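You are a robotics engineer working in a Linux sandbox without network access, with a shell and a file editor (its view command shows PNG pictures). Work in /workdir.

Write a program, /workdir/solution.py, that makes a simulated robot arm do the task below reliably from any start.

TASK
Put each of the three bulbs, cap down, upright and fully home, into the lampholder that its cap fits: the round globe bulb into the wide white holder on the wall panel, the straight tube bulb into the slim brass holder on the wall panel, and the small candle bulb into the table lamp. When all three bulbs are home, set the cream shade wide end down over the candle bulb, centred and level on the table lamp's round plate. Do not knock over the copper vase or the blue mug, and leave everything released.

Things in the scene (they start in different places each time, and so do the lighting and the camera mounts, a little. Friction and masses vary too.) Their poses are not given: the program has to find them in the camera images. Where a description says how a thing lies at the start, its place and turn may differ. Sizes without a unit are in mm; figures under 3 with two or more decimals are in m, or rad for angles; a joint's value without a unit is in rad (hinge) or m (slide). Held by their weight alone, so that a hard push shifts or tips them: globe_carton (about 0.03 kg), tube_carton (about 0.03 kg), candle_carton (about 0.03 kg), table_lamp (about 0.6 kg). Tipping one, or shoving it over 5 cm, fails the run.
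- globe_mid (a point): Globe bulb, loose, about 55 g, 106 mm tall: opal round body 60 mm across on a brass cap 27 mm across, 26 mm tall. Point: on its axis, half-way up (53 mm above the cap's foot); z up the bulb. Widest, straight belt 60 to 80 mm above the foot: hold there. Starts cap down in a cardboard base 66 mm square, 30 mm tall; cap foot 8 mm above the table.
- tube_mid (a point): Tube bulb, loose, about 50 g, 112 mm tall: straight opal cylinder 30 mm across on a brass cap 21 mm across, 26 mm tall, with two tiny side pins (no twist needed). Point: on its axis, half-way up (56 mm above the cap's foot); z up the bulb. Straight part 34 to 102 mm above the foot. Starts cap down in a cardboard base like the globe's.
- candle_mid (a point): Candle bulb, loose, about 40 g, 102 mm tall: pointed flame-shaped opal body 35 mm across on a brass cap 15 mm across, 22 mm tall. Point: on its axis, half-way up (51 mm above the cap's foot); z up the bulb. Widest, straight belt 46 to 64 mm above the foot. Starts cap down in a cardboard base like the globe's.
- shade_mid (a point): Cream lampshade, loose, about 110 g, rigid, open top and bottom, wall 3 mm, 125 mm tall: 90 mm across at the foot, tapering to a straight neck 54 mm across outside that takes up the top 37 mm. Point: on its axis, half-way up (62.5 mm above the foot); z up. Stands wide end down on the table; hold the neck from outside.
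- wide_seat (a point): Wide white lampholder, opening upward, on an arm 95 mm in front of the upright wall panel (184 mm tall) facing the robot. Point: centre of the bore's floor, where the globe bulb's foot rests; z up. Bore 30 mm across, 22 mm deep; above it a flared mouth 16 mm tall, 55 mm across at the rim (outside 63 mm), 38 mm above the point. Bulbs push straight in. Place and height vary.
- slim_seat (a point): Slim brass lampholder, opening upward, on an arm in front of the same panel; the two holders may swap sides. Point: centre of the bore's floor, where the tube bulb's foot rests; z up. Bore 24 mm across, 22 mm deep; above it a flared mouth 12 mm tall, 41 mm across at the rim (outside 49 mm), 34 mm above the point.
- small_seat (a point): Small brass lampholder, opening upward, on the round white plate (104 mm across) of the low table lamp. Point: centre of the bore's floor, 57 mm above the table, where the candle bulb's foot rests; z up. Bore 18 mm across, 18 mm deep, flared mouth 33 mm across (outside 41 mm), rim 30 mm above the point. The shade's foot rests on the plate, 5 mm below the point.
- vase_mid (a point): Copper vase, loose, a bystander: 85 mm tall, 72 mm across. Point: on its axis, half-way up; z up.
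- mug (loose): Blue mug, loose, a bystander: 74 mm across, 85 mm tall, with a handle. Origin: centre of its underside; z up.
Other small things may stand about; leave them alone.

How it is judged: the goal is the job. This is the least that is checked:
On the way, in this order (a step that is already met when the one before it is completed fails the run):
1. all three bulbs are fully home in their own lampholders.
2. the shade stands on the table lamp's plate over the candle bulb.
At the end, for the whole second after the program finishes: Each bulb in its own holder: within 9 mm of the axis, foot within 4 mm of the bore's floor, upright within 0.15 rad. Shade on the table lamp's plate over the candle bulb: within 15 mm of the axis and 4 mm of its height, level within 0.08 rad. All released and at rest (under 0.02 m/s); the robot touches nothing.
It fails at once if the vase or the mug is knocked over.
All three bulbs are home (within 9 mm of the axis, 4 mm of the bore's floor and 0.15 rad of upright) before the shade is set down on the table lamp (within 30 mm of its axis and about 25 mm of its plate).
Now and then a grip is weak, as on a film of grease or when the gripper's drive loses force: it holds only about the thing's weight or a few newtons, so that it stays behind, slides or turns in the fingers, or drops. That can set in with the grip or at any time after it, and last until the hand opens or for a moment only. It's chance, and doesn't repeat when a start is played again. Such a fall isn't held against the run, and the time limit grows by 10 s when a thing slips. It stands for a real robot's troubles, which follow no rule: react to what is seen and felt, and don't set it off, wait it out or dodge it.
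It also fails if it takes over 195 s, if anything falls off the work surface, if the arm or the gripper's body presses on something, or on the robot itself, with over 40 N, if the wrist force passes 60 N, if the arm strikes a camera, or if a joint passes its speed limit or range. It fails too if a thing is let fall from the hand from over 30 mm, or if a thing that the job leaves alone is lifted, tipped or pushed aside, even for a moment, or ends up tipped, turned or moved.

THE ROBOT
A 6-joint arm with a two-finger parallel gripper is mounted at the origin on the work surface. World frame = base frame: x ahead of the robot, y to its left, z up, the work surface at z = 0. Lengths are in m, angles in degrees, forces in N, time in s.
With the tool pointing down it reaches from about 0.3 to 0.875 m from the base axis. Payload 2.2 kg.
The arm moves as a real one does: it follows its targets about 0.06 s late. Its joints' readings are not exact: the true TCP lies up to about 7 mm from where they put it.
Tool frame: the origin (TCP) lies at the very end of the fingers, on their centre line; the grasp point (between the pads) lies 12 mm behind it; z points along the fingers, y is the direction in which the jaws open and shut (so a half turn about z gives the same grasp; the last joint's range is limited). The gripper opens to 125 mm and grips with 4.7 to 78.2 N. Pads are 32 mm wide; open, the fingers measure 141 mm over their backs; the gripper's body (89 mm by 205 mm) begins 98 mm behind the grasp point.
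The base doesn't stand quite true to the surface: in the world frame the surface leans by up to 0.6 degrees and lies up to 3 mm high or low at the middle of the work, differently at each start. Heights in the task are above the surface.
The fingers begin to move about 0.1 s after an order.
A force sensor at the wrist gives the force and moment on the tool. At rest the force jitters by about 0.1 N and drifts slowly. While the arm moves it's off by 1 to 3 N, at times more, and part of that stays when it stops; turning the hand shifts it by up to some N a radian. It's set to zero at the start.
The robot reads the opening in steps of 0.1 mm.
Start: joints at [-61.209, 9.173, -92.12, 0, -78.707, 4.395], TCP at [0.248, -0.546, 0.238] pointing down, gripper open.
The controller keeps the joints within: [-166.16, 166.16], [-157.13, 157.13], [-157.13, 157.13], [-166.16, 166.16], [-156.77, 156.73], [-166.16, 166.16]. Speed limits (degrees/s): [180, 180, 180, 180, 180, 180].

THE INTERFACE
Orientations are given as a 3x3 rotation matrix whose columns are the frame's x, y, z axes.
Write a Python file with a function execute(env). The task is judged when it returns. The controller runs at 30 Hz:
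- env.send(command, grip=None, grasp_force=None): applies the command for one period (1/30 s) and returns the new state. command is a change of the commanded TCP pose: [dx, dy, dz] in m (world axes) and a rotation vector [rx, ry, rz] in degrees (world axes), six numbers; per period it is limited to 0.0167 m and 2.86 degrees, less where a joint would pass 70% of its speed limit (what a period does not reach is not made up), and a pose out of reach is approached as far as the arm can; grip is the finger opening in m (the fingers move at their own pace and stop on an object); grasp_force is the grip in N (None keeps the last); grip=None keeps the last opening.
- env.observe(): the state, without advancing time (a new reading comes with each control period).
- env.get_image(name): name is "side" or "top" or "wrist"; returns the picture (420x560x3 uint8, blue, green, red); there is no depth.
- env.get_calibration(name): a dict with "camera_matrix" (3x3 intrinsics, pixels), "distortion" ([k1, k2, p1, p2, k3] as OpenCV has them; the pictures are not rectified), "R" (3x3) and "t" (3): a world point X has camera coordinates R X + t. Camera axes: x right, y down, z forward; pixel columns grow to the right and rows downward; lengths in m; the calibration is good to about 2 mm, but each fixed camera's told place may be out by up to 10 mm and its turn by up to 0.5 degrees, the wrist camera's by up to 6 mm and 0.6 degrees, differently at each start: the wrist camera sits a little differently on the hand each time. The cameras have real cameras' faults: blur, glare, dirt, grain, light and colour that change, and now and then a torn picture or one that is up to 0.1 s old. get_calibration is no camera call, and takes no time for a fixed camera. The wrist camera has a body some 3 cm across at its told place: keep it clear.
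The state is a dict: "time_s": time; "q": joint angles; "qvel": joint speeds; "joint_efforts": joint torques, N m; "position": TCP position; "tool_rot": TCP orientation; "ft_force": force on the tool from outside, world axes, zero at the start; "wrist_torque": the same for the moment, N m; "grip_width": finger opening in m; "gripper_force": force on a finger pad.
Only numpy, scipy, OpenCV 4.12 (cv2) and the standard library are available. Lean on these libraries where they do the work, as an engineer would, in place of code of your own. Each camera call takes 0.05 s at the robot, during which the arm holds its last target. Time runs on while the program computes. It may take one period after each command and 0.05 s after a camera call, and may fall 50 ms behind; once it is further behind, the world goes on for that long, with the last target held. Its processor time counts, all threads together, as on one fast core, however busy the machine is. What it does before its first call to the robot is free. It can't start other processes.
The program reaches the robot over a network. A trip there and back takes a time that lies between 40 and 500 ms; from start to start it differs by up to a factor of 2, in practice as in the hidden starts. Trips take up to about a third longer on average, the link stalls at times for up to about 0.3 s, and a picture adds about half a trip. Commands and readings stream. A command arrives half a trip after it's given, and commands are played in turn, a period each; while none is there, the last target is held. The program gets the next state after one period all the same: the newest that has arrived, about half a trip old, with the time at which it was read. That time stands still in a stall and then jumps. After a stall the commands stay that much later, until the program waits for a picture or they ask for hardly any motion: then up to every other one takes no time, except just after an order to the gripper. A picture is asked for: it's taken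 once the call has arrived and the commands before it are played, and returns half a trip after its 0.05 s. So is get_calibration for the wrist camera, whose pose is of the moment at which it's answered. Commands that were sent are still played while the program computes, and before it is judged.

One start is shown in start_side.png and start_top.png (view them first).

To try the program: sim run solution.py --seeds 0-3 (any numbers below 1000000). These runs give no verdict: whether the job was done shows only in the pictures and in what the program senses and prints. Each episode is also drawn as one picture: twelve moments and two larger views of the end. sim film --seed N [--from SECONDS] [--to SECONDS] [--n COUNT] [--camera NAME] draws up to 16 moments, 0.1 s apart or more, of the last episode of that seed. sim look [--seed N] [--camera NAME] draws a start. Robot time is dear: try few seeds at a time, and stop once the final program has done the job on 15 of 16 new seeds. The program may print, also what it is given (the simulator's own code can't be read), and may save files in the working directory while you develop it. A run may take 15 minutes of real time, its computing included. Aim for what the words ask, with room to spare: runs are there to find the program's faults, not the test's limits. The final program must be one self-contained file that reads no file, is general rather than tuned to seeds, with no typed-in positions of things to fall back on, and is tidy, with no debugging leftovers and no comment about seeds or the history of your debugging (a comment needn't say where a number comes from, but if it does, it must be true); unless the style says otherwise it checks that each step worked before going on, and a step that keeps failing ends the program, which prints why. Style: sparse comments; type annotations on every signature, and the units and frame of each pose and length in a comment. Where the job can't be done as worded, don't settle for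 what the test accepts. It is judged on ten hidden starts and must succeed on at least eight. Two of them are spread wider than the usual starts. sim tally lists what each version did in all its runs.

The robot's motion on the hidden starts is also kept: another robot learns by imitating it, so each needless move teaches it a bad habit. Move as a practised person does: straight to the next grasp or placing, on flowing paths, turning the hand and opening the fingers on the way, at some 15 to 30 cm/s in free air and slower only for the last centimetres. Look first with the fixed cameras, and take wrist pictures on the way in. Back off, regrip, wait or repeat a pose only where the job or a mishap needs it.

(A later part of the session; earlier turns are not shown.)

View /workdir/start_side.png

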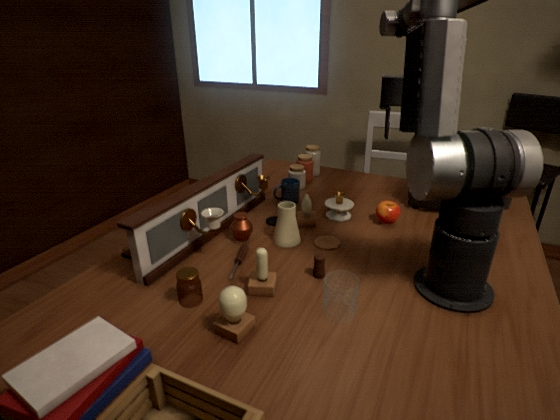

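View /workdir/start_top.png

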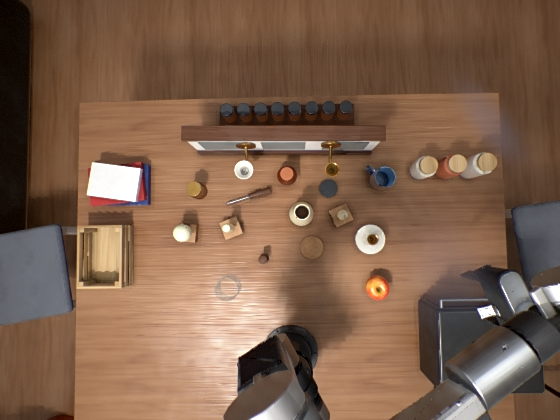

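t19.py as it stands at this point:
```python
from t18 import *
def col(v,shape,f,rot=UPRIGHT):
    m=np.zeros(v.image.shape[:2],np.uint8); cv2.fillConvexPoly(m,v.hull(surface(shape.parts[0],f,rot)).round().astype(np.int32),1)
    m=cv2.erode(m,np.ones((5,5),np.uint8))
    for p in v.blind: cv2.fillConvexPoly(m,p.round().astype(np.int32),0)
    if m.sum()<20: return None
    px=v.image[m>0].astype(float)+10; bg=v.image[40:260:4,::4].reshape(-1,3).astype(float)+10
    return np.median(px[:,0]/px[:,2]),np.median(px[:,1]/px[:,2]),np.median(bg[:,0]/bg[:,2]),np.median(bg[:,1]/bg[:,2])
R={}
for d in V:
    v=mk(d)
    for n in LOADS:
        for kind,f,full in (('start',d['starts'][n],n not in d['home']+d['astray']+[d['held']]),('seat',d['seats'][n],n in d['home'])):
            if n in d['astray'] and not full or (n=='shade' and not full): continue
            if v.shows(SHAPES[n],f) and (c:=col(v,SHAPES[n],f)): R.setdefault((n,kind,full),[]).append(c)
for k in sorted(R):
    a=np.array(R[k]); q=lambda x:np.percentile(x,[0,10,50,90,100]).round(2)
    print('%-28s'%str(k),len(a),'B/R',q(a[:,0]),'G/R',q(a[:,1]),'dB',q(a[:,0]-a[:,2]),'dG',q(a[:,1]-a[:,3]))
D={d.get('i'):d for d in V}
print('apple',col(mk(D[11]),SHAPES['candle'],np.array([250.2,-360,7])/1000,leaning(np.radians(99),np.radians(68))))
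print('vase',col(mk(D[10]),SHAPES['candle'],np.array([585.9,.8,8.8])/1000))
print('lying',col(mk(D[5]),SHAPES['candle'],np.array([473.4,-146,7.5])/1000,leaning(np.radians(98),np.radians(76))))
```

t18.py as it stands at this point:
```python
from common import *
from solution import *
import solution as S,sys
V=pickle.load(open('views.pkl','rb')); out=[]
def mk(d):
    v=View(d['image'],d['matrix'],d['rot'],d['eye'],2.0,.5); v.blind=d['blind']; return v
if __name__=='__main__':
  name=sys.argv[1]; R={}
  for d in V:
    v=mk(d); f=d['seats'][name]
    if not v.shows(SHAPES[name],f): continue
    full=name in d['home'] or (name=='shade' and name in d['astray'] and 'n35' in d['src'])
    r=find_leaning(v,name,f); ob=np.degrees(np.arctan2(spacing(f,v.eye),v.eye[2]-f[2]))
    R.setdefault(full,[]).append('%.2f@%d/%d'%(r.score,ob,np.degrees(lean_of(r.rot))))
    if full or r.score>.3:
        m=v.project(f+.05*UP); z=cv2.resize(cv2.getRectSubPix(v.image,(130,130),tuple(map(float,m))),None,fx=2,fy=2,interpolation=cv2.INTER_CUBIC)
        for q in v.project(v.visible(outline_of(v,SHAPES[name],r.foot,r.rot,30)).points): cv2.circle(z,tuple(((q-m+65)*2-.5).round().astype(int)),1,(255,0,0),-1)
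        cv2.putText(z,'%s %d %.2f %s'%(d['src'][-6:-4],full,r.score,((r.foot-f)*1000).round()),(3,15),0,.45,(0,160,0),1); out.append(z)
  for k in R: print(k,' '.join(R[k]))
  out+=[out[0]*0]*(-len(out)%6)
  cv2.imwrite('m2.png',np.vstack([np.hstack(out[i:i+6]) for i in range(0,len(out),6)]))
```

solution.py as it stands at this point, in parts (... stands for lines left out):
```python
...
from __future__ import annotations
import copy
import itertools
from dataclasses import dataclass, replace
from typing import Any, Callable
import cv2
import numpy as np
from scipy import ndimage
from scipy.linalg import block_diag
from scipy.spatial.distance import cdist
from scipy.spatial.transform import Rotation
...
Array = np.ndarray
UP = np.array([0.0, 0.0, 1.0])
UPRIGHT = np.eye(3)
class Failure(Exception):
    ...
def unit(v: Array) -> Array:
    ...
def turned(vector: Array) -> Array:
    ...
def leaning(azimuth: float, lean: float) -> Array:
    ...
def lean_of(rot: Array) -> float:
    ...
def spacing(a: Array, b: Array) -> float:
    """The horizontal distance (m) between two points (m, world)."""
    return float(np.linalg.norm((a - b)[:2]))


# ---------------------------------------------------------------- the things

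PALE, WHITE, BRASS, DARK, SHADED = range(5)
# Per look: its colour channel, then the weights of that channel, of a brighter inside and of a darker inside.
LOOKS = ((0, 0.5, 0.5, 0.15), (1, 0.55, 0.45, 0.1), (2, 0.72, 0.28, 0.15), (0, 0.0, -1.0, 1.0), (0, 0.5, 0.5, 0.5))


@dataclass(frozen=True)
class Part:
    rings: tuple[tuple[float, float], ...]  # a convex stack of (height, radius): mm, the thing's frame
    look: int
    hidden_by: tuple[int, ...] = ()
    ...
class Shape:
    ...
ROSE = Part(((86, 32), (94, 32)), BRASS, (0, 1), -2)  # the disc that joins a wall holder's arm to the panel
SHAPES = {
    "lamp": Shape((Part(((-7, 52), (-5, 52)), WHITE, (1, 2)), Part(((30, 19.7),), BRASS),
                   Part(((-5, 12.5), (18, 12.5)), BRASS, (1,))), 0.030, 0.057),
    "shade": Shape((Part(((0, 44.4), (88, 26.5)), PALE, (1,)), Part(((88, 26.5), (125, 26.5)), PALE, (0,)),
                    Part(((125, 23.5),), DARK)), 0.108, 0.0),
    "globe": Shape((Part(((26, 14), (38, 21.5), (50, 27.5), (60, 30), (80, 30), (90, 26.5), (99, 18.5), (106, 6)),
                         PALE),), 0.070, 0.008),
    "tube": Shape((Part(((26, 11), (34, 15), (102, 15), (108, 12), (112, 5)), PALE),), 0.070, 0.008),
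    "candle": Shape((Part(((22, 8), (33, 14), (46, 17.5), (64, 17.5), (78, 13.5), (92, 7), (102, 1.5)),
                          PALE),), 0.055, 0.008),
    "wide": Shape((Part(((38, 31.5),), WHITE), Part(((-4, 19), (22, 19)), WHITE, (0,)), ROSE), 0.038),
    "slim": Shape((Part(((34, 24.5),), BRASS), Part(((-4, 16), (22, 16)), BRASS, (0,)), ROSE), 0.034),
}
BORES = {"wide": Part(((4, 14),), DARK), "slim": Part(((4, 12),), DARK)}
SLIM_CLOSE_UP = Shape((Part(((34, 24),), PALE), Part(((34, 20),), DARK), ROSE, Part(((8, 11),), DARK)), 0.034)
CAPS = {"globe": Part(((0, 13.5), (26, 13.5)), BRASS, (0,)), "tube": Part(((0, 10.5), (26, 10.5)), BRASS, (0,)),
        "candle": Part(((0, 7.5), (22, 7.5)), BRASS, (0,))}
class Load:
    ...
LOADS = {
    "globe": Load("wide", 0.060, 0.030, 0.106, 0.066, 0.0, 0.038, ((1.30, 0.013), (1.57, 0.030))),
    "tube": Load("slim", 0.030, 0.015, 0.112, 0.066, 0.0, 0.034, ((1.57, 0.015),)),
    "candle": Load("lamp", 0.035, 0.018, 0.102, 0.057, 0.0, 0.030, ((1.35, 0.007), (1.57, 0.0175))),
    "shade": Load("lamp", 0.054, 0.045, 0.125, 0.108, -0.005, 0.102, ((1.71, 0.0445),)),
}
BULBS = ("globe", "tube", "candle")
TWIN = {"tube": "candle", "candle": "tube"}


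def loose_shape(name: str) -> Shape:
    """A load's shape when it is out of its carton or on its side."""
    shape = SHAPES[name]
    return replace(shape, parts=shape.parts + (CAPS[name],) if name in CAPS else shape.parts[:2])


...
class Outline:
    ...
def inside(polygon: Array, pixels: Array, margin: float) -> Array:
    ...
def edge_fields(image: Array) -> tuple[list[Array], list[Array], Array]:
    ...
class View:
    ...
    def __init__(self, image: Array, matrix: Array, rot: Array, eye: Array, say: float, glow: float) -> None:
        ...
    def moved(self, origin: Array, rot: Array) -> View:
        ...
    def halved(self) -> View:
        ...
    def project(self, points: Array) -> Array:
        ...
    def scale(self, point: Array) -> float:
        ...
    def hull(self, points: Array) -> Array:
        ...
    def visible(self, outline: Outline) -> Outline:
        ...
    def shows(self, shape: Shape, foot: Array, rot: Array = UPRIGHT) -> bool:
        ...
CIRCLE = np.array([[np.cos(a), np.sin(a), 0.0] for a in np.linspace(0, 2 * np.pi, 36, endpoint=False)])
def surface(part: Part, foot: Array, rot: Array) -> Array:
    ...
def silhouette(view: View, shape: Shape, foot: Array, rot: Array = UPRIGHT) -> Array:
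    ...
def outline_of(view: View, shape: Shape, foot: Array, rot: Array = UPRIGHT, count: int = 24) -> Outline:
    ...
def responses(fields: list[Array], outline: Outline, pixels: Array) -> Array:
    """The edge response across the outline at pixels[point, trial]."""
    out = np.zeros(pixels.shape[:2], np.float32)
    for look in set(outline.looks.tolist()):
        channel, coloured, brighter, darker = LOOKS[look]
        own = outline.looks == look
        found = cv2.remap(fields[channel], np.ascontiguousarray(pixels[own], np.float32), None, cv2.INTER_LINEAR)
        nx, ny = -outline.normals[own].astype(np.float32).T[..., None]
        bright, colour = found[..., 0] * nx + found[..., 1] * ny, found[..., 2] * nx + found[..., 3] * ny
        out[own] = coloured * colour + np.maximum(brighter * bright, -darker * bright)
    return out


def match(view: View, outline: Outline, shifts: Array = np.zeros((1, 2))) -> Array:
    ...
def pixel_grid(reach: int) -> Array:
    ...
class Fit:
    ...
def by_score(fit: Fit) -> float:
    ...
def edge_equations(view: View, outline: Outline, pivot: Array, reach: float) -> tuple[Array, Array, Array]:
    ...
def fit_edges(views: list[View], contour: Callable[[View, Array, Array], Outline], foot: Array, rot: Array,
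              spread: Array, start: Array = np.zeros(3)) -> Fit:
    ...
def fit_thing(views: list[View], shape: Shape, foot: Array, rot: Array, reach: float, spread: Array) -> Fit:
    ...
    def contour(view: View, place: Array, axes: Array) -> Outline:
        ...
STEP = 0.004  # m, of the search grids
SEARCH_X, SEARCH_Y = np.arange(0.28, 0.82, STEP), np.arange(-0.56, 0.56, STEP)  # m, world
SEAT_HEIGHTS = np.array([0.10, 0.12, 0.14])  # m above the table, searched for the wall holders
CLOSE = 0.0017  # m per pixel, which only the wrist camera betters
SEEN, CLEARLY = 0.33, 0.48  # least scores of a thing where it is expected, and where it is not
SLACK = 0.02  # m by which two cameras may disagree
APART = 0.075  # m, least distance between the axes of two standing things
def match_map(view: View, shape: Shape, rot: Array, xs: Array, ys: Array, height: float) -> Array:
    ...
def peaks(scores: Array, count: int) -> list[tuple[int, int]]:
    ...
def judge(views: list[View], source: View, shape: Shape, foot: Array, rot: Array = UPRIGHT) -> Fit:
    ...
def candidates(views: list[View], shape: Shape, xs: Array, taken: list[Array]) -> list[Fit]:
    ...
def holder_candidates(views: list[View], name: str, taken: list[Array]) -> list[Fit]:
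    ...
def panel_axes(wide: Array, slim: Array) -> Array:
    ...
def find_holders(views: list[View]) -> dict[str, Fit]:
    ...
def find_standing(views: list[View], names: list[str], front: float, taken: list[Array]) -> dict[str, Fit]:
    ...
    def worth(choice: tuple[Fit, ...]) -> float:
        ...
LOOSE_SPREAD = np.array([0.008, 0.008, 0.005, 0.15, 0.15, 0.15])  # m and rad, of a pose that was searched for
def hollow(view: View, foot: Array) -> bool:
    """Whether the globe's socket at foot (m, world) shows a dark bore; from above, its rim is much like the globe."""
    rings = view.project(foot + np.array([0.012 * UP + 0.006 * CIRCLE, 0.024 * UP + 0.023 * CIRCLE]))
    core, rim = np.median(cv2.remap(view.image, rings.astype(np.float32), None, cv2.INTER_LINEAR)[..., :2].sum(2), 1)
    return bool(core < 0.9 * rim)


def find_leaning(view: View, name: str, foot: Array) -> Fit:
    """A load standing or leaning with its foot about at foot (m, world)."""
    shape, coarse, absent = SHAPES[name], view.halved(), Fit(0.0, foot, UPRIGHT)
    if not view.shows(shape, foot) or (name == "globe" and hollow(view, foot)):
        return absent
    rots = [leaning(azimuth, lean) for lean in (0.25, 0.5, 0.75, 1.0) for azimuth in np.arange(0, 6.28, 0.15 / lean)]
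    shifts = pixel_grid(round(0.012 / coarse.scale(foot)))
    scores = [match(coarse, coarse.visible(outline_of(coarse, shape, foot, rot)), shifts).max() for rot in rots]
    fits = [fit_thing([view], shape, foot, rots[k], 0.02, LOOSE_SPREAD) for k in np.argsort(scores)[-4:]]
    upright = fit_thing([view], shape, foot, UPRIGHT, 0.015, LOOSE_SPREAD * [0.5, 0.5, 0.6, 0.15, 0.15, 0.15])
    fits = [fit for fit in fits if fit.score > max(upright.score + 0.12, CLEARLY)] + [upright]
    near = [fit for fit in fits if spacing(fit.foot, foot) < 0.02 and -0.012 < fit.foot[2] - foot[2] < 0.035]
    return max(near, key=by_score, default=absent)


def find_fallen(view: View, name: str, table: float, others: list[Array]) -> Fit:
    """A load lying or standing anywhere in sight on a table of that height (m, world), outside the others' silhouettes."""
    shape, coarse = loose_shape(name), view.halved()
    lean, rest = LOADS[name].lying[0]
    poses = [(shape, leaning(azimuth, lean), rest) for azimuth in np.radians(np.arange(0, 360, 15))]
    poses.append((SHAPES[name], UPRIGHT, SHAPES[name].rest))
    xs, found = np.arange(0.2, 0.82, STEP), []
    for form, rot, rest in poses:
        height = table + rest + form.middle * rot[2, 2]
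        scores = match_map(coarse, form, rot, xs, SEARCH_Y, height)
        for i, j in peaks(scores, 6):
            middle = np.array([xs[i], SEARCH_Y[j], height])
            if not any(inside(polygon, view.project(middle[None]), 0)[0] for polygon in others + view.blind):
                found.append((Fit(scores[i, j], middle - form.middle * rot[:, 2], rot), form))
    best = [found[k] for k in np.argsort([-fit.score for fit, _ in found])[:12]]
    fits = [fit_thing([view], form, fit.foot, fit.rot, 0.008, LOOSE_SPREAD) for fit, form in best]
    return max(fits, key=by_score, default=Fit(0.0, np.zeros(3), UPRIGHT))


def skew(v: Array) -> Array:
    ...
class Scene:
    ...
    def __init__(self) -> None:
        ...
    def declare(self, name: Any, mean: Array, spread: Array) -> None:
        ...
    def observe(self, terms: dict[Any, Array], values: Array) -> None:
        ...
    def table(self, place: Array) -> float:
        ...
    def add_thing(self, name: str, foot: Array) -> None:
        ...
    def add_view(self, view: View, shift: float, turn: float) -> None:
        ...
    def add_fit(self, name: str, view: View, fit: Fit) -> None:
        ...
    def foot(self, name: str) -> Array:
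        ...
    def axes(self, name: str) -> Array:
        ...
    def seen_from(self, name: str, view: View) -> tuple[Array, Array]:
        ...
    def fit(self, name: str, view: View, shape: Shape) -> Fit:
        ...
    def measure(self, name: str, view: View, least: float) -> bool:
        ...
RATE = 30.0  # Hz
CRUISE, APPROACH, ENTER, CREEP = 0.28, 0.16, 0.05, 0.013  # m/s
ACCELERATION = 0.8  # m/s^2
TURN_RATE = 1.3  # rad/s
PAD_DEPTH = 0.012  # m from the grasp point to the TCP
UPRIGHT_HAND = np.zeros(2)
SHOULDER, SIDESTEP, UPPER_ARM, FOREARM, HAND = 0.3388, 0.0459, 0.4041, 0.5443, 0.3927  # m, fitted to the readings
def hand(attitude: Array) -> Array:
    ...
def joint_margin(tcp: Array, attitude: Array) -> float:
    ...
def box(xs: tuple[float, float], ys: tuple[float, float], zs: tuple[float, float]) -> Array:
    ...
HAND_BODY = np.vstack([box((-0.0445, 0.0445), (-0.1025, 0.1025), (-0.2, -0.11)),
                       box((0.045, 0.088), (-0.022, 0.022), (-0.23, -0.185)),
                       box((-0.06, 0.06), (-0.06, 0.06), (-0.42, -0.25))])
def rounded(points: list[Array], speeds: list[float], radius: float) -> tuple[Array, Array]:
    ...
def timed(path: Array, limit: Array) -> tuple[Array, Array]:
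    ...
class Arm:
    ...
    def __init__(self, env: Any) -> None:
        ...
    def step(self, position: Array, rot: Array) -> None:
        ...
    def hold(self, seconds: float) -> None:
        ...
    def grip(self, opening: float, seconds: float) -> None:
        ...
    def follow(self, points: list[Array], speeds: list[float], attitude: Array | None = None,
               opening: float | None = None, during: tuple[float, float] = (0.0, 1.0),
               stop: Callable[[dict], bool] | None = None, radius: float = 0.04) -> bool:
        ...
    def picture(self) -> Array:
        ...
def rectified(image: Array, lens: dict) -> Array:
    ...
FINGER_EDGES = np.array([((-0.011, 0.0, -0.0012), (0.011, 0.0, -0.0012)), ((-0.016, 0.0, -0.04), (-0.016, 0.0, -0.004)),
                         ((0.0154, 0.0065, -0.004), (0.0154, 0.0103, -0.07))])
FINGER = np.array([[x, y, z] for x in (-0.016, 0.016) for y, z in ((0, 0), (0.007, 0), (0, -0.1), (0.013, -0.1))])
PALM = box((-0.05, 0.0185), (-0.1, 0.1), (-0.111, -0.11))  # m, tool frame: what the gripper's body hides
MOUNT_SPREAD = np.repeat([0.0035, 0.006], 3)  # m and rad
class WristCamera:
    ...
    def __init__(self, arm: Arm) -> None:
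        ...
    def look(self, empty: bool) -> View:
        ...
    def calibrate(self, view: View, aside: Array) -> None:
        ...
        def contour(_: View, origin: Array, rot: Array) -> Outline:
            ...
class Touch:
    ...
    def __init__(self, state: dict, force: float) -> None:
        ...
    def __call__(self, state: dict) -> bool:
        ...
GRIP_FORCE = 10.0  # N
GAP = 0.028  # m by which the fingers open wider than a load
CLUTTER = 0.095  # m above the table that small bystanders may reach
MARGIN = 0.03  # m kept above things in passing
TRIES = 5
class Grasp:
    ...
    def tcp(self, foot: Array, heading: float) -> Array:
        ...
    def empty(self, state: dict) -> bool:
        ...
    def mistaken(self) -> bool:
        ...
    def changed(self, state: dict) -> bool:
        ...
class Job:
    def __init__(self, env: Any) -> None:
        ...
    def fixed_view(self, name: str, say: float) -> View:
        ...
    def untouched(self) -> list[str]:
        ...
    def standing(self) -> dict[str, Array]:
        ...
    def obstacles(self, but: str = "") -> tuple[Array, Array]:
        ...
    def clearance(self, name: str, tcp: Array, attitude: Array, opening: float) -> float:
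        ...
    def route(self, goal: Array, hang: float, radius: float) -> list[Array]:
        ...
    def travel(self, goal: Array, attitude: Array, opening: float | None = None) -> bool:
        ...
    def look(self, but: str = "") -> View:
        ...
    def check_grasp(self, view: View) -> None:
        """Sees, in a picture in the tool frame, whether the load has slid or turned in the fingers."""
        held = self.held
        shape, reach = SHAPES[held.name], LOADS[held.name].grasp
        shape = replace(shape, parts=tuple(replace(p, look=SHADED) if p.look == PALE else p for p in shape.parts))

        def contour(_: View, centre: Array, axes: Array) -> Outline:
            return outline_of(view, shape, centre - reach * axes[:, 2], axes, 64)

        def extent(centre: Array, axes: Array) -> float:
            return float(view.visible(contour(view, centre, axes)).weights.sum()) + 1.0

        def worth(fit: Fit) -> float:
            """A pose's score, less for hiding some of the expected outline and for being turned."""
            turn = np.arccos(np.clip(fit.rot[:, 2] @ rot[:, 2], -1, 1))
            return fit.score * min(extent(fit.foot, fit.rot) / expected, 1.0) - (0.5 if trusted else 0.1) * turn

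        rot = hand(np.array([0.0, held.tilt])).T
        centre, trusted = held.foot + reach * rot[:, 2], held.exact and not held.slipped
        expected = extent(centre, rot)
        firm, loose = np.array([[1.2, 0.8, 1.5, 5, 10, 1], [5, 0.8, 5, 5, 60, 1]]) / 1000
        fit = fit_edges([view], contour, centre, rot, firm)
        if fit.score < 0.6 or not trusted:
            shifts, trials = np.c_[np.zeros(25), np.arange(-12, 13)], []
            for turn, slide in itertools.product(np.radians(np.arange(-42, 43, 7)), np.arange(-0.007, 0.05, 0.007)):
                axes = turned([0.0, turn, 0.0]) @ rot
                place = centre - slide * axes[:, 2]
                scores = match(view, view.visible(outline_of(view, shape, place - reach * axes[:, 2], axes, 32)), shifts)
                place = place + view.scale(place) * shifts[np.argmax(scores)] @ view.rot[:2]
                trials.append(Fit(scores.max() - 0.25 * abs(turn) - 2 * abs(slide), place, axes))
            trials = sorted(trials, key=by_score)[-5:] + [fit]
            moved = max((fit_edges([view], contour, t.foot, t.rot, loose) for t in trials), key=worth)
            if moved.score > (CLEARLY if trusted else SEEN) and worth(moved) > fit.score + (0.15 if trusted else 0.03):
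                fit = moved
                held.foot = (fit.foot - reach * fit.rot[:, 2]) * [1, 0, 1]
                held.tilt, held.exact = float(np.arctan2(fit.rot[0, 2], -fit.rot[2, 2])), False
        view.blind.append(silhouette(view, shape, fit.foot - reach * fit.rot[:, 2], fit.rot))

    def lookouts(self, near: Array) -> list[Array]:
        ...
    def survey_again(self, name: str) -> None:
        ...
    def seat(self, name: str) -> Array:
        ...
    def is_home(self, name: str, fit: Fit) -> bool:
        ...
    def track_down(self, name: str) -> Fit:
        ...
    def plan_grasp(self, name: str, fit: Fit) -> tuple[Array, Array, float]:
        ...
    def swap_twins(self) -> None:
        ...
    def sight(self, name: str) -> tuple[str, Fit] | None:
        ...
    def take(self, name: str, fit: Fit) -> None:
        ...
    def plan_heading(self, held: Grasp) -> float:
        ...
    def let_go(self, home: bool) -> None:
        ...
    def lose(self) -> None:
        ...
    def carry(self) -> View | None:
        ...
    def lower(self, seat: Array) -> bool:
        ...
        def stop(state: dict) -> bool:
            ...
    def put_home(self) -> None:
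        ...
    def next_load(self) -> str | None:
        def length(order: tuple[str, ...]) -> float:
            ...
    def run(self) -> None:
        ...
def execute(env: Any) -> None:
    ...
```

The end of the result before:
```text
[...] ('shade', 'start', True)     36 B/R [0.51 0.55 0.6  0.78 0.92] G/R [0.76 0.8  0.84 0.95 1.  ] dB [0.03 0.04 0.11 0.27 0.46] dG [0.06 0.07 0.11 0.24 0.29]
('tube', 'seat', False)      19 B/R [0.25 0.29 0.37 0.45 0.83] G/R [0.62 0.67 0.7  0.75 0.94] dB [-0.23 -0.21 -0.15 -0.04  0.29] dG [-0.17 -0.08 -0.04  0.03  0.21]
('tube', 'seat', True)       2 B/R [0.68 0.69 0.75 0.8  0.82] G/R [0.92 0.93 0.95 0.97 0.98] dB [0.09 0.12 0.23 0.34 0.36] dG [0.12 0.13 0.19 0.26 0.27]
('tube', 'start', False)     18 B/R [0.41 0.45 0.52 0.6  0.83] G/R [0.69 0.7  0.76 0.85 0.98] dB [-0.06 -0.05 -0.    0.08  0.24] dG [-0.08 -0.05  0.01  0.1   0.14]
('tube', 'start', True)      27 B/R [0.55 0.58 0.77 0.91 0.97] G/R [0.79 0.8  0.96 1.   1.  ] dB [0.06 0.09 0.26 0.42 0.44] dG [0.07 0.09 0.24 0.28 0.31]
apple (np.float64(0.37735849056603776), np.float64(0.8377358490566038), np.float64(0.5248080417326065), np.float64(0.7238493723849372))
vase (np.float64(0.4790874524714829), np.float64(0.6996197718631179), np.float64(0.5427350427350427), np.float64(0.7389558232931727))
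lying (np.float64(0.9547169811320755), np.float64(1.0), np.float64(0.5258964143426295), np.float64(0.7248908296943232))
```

```bash
cd /workdir && export OMP_NUM_THREADS=1 OPENBLAS_NUM_THREADS=1; python3 - <<'P'
s=open('solution.py').read()
def rep(a,b):
    global s
    assert s.count(a)==1,(s.count(a),a); s=s.replace(a,b)
rep('''PALE, WHITE, BRASS, DARK, SHADED = range(5)
# Per look: its colour channel, then the weights of that channel, of a brighter inside and of a darker inside.
LOOKS = ((0, 0.5, 0.5, 0.15), (1, 0.55, 0.45, 0.1), (2, 0.72, 0.28, 0.15), (0, 0.0, -1.0, 1.0), (0, 0.5, 0.5, 0.5))
''','''PALE, WHITE, BRASS, DARK, SHADED, ON_PLATE = range(6)
# The edges that a look can show: a colour channel, then the weights of that, of a brighter and of a darker inside.
LOOKS = {PALE: [(0, 0.5, 0.5, 0.15)], WHITE: [(1, 0.55, 0.45, 0.1)], BRASS: [(2, 0.72, 0.28, 0.15)],
         DARK: [(0, 0.0, -1.0, 1.0)], SHADED: [(0, 0.5, 0.5, 0.5)], ON_PLATE: [(0, 0.5, 0.5, 0.15), (2, 0.5, -0.2, 0.5)]}
''')
rep('''    out = np.zeros(pixels.shape[:2], np.float32)
    for look in set(outline.looks.tolist()):
        channel, coloured, brighter, darker = LOOKS[look]
        own = outline.looks == look
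        found = cv2.remap(fields[channel], np.ascontiguousarray(pixels[own], np.float32), None, cv2.INTER_LINEAR)
        nx, ny = -outline.normals[own].astype(np.float32).T[..., None]
        bright, colour = found[..., 0] * nx + found[..., 1] * ny, found[..., 2] * nx + found[..., 3] * ny
        out[own] = coloured * colour + np.maximum(brighter * bright, -darker * bright)
''','''    out = np.full(pixels.shape[:2], -np.inf, np.float32)
    for look in set(outline.looks.tolist()):
        own = outline.looks == look
        nx, ny = -outline.normals[own].astype(np.float32).T[..., None]
        for channel, coloured, brighter, darker in LOOKS[look]:
            found = cv2.remap(fields[channel], np.ascontiguousarray(pixels[own], np.float32), None, cv2.INTER_LINEAR)
            bright, colour = found[..., 0] * nx + found[..., 1] * ny, found[..., 2] * nx + found[..., 3] * ny
            out[own] = np.maximum(out[own], coloured * colour + np.maximum(brighter * bright, -darker * bright))
''')
rep('''def loose_shape(name''','''def relit(shape: Shape, look: int) -> Shape:
    """A shape whose pale parts have another look."""
    return replace(shape, parts=tuple(replace(part, look=look) if part.look == PALE else part for part in shape.parts))


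def loose_shape(name''')
rep('''        shape, reach = SHAPES[held.name], LOADS[held.name].grasp
        shape = replace(shape, parts=tuple(replace(p, look=SHADED) if p.look == PALE else p for p in shape.parts))
''','''        shape, reach = relit(SHAPES[held.name], SHADED), LOADS[held.name].grasp
''')
rep('''def find_leaning(view: View, name: str, foot: Array) -> Fit:
    """A load standing or leaning with its foot about at foot (m, world)."""
    shape, coarse, absent = SHAPES[name], view.halved(), Fit(0.0, foot, UPRIGHT)
''','''def opal(view: View, name: str, fit: Fit) -> bool:
    """Whether a load's body at that pose is paler than the table, as brass, copper and most bystanders are not."""
    mask = np.zeros(view.image.shape[:2], np.uint8)
    cv2.fillConvexPoly(mask, view.hull(surface(SHAPES[name].parts[0], fit.foot, fit.rot)).astype(np.int32), 1)
    if not mask.any():
        return False
    body, table = (np.median((pixels[:, :2].mean(axis=1) + 10) / (pixels[:, 2] + 10.0))
                   for pixels in (view.image[mask > 0], view.image[40:260:4, ::4].reshape(-1, 3)))
    return bool(body > table + 0.04)


def find_leaning(view: View, name: str, foot: Array, look: int) -> Fit:
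    """A load of that look standing or leaning with its foot about at foot (m, world)."""
    shape, coarse, absent = relit(SHAPES[name], look), view.halved(), Fit(0.0, foot, UPRIGHT)
''')
rep('''    return max(near, key=by_score, default=absent)''','''    return max((fit for fit in near if opal(view, name, fit)), key=by_score, default=absent)''')
rep('''    poses.append((SHAPES[name], UPRIGHT, SHAPES[name].rest))
''','''    poses += [(SHAPES[name], UPRIGHT, 0.0)] * (name == "shade")
''')
rep('''    return max(fits, key=by_score, default=Fit(0.0, np.zeros(3), UPRIGHT))''','''    return max((fit for fit in fits if opal(view, name, fit)), key=by_score, default=Fit(0.0, np.zeros(3), UPRIGHT))''')
open('solution.py','w').write(s)
P
sed -i 's/r=find_leaning(v,name,f)/r=find_leaning(v,name,f,int(sys.argv[2]))/' t18.py; python3 t18.py candle 0;  python3 t18.py candle 5
```

View /workdir/m2.png

```text
False 0.12@8/1 0.14@10/1 0.16@11/1 0.13@12/0 0.20@10/0 -0.05@35/0 0.00@8/0 0.15@11/0 0.14@9/1 0.14@15/0 0.12@15/0 -0.07@10/0 0.12@11/1 0.13@32/0
True 0.47@29/0 0.13@12/0 0.16@11/0 0.66@31/0 0.16@12/0 0.31@10/0 0.21@12/1 0.09@13/1 0.62@30/0 0.27@14/0 0.24@12/0 0.18@12/1 0.21@23/0 0.18@6/0 0.30@34/0 0.39@33/0 0.27@27/0 0.33@34/0 0.15@28/0 0.30@35/0 0.47@10/0
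False 0.00@8/0 0.00@10/0 0.00@11/0 0.00@12/0 0.00@10/0 0.34@35/0 0.00@8/0 0.00@11/0 0.00@9/0 0.00@15/0 0.00@15/0 0.70@10/0 0.66@11/1 0.50@32/0
True 0.65@29/1 0.76@12/8 0.55@11/0 0.76@31/1 0.72@12/0 0.46@10/0 0.58@12/0 0.68@13/13 0.68@30/0 0.55@14/0 0.55@12/0 0.64@12/0 0.65@23/0 0.51@6/0 0.62@34/0 0.57@33/0 0.72@27/0 0.59@34/0 0.66@28/0 0.50@35/0 0.57@10/0
```

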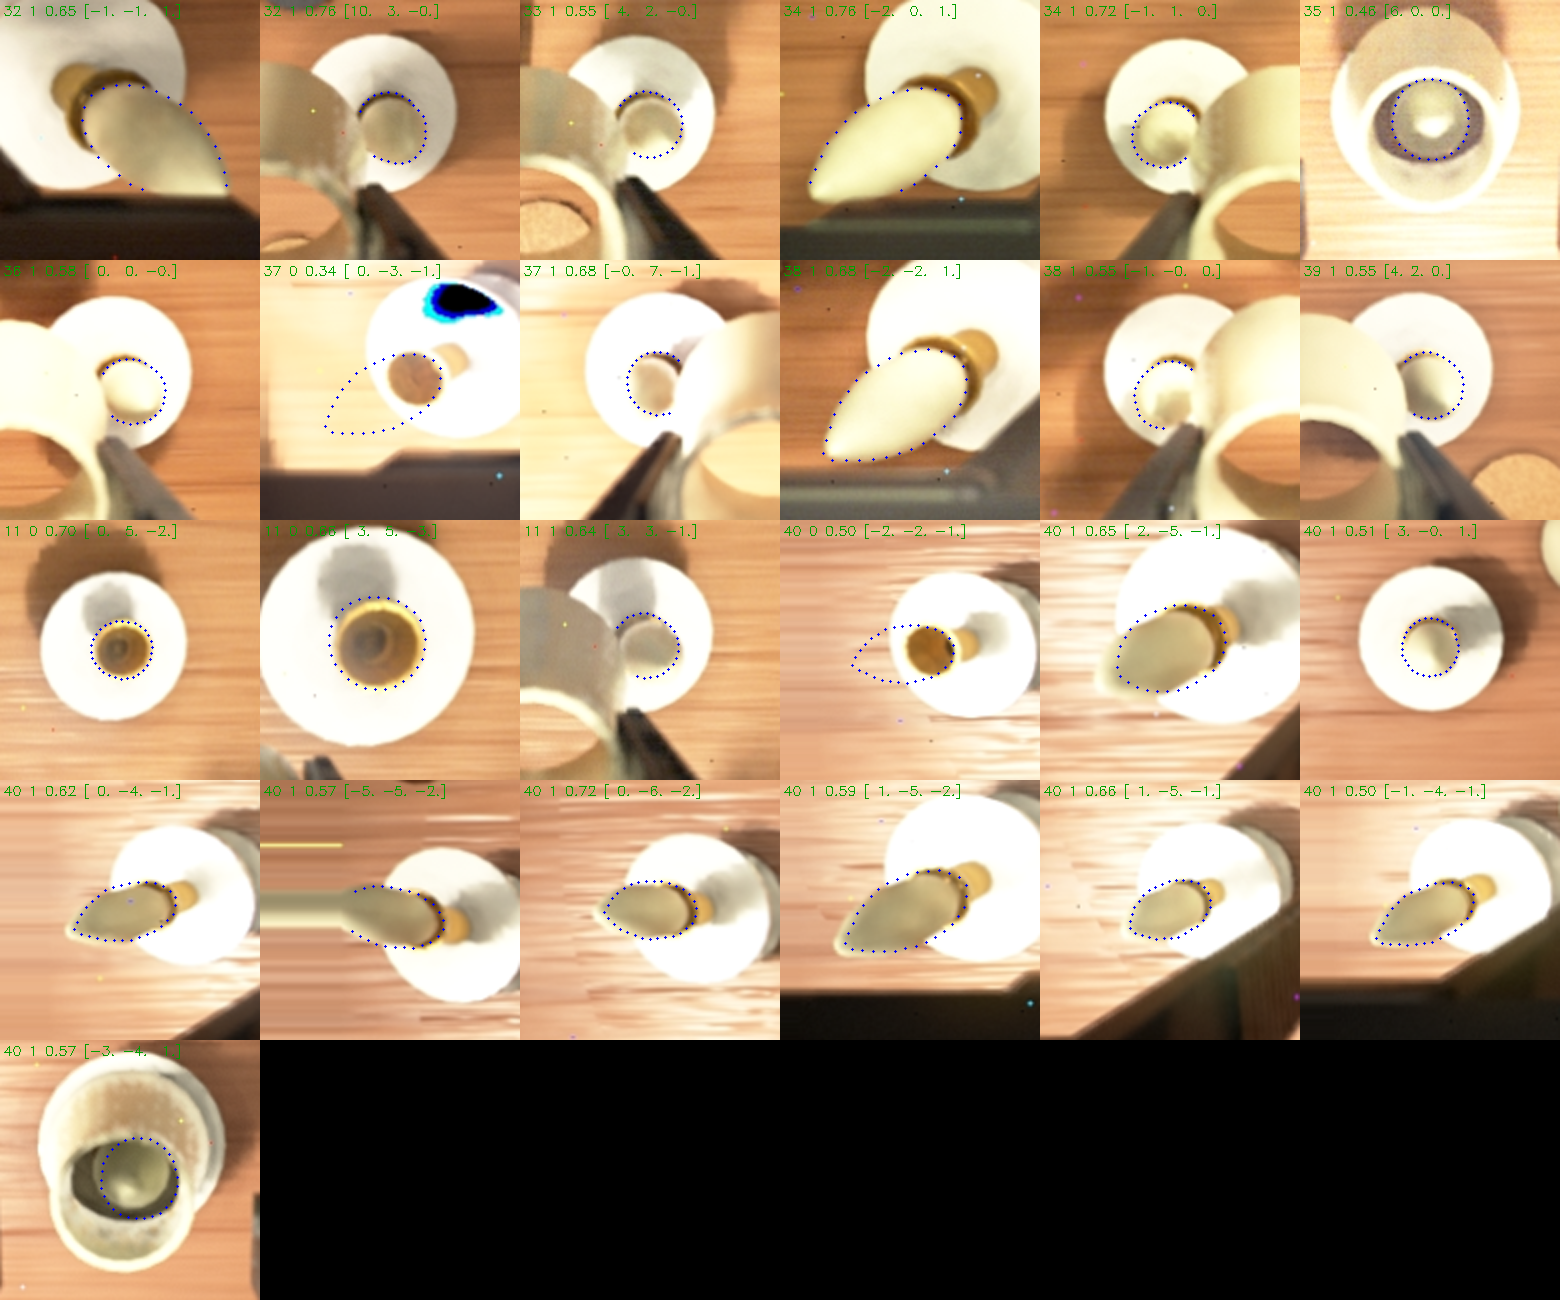

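```bash
cd /workdir && export OMP_NUM_THREADS=1 OPENBLAS_NUM_THREADS=1; cat > t19.py <<'P'
from t18 import *
R={}
for d in V:
    v=mk(d)
    for n in BULBS:
        for kind,f,full in (('start',d['starts'][n],n not in d['home']+d['astray']+[d['held']]),('seat',d['seats'][n],n in d['home'])):
            if n in d['astray'] and not full: continue
            if v.shows(SHAPES[n],f):
                p=v.project(f+.036*UP+np.array([.004*CIRCLE,.008*CIRCLE])).astype(np.float32)
                px=cv2.remap(v.image,p,None,cv2.INTER_LINEAR).reshape(-1,3)+10.; bg=v.image[40:260:4,::4].reshape(-1,3)+10.
                R.setdefault((n,kind,full),[]).append((np.median(px[:,1]/px[:,2]),np.median(px[:,0]/px[:,2]),np.median(bg[:,1]/bg[:,2]),np.median(bg[:,0]/bg[:,2])))
for k in sorted(R):
    a=np.array(R[k]); 
    if k[0]=='candle' and k[1]=='seat': print(a.round(2).tolist())
    q=lambda x:np.percentile(x,[0,10,50,90,100]).round(2)
    print('%-28s'%str(k),len(a),'G/R',q(a[:,0]),'B/R',q(a[:,1]),'rel',q((a[:,0]-a[:,2])/(1-a[:,2])))
P
python3 t19.py
```

```text
[[0.65, 0.2, 0.69, 0.46], [0.68, 0.25, 0.71, 0.47], [0.62, 0.24, 0.71, 0.44], [0.63, 0.43, 0.78, 0.55], [0.65, 0.28, 0.68, 0.43], [0.73, 0.51, 0.86, 0.64], [0.64, 0.37, 0.81, 0.58], [0.65, 0.24, 0.69, 0.44], [0.73, 0.48, 0.7, 0.49], [0.66, 0.23, 0.72, 0.48], [0.67, 0.24, 0.72, 0.48], [0.75, 0.47, 0.72, 0.47], [0.77, 0.55, 0.72, 0.48]]
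('candle', 'seat', False)    13 G/R [0.62 0.63 0.66 0.75 0.77] B/R [0.2  0.23 0.28 0.51 0.55] rel [-0.9  -0.85 -0.12  0.11  0.2 ]
[[0.89, 0.65, 0.69, 0.46], [0.88, 0.64, 0.7, 0.48], [0.89, 0.65, 0.72, 0.48], [0.98, 0.77, 0.71, 0.44], [0.99, 0.79, 0.72, 0.45], [0.98, 0.82, 0.77, 0.54], [1.0, 0.88, 0.68, 0.43], [0.84, 0.64, 0.82, 0.59], [1.0, 0.9, 0.69, 0.44], [1.0, 0.93, 0.68, 0.44], [0.92, 0.72, 0.71, 0.49], [0.9, 0.74, 0.72, 0.48], [0.9, 0.64, 0.71, 0.51], [0.94, 0.73, 0.7, 0.51], [0.89, 0.64, 0.74, 0.54], [0.89, 0.65, 0.72, 0.52], [0.89, 0.65, 0.72, 0.52], [0.89, 0.64, 0.72, 0.53], [0.92, 0.68, 0.74, 0.54], [0.91, 0.66, 0.75, 0.56], [0.94, 0.65, 0.71, 0.52]]
('candle', 'seat', True)     21 G/R [0.84 0.89 0.91 1.   1.  ] B/R [0.64 0.64 0.66 0.88 0.93] rel [0.13 0.6  0.65 1.   1.  ]
('candle', 'start', False)   19 G/R [0.74 0.75 0.8  0.83 0.85] B/R [0.47 0.49 0.56 0.59 0.61] rel [-0.24 -0.08  0.18  0.43  0.5 ]
('candle', 'start', True)    17 G/R [0.8  0.86 0.94 1.   1.  ] B/R [0.54 0.63 0.74 0.93 1.  ] rel [0.29 0.49 0.74 1.   1.  ]
('globe', 'seat', False)     11 G/R [0.88 0.89 0.95 0.97 0.98] B/R [0.73 0.73 0.84 0.87 0.88] rel [0.19 0.41 0.81 0.89 0.92]
('globe', 'seat', True)      9 G/R [0.88 0.94 0.98 1.   1.  ] B/R [0.65 0.74 0.86 0.98 1.  ] rel [0.44 0.78 0.94 1.   1.  ]
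('globe', 'start', False)    22 G/R [0.61 0.68 0.74 0.76 0.78] B/R [0.31 0.4  0.48 0.51 0.52] rel [-0.3  -0.11  0.08  0.16  0.28]
('globe', 'start', True)     22 G/R [0.93 0.95 0.99 1.   1.  ] B/R [0.71 0.73 0.88 1.   1.  ] rel [0.78 0.82 0.98 1.   1.  ]
('tube', 'seat', False)      19 G/R [0.61 0.64 0.7  0.74 0.76] B/R [0.18 0.2  0.28 0.44 0.5 ] rel [-1.18 -0.32 -0.2   0.06  0.09]
('tube', 'seat', True)       2 G/R [0.9  0.9  0.92 0.94 0.94] B/R [0.64 0.65 0.68 0.7  0.71] rel [0.47 0.5  0.63 0.76 0.8 ]
('tube', 'start', False)     18 G/R [0.68 0.7  0.76 0.8  0.97] B/R [0.36 0.43 0.52 0.56 0.78] rel [-0.48 -0.31  0.01  0.31  0.79]
('tube', 'start', True)      27 G/R [0.79 0.81 0.91 0.99 1.  ] B/R [0.54 0.58 0.68 0.85 0.96] rel [0.24 0.31 0.6  0.95 1.  ]
```

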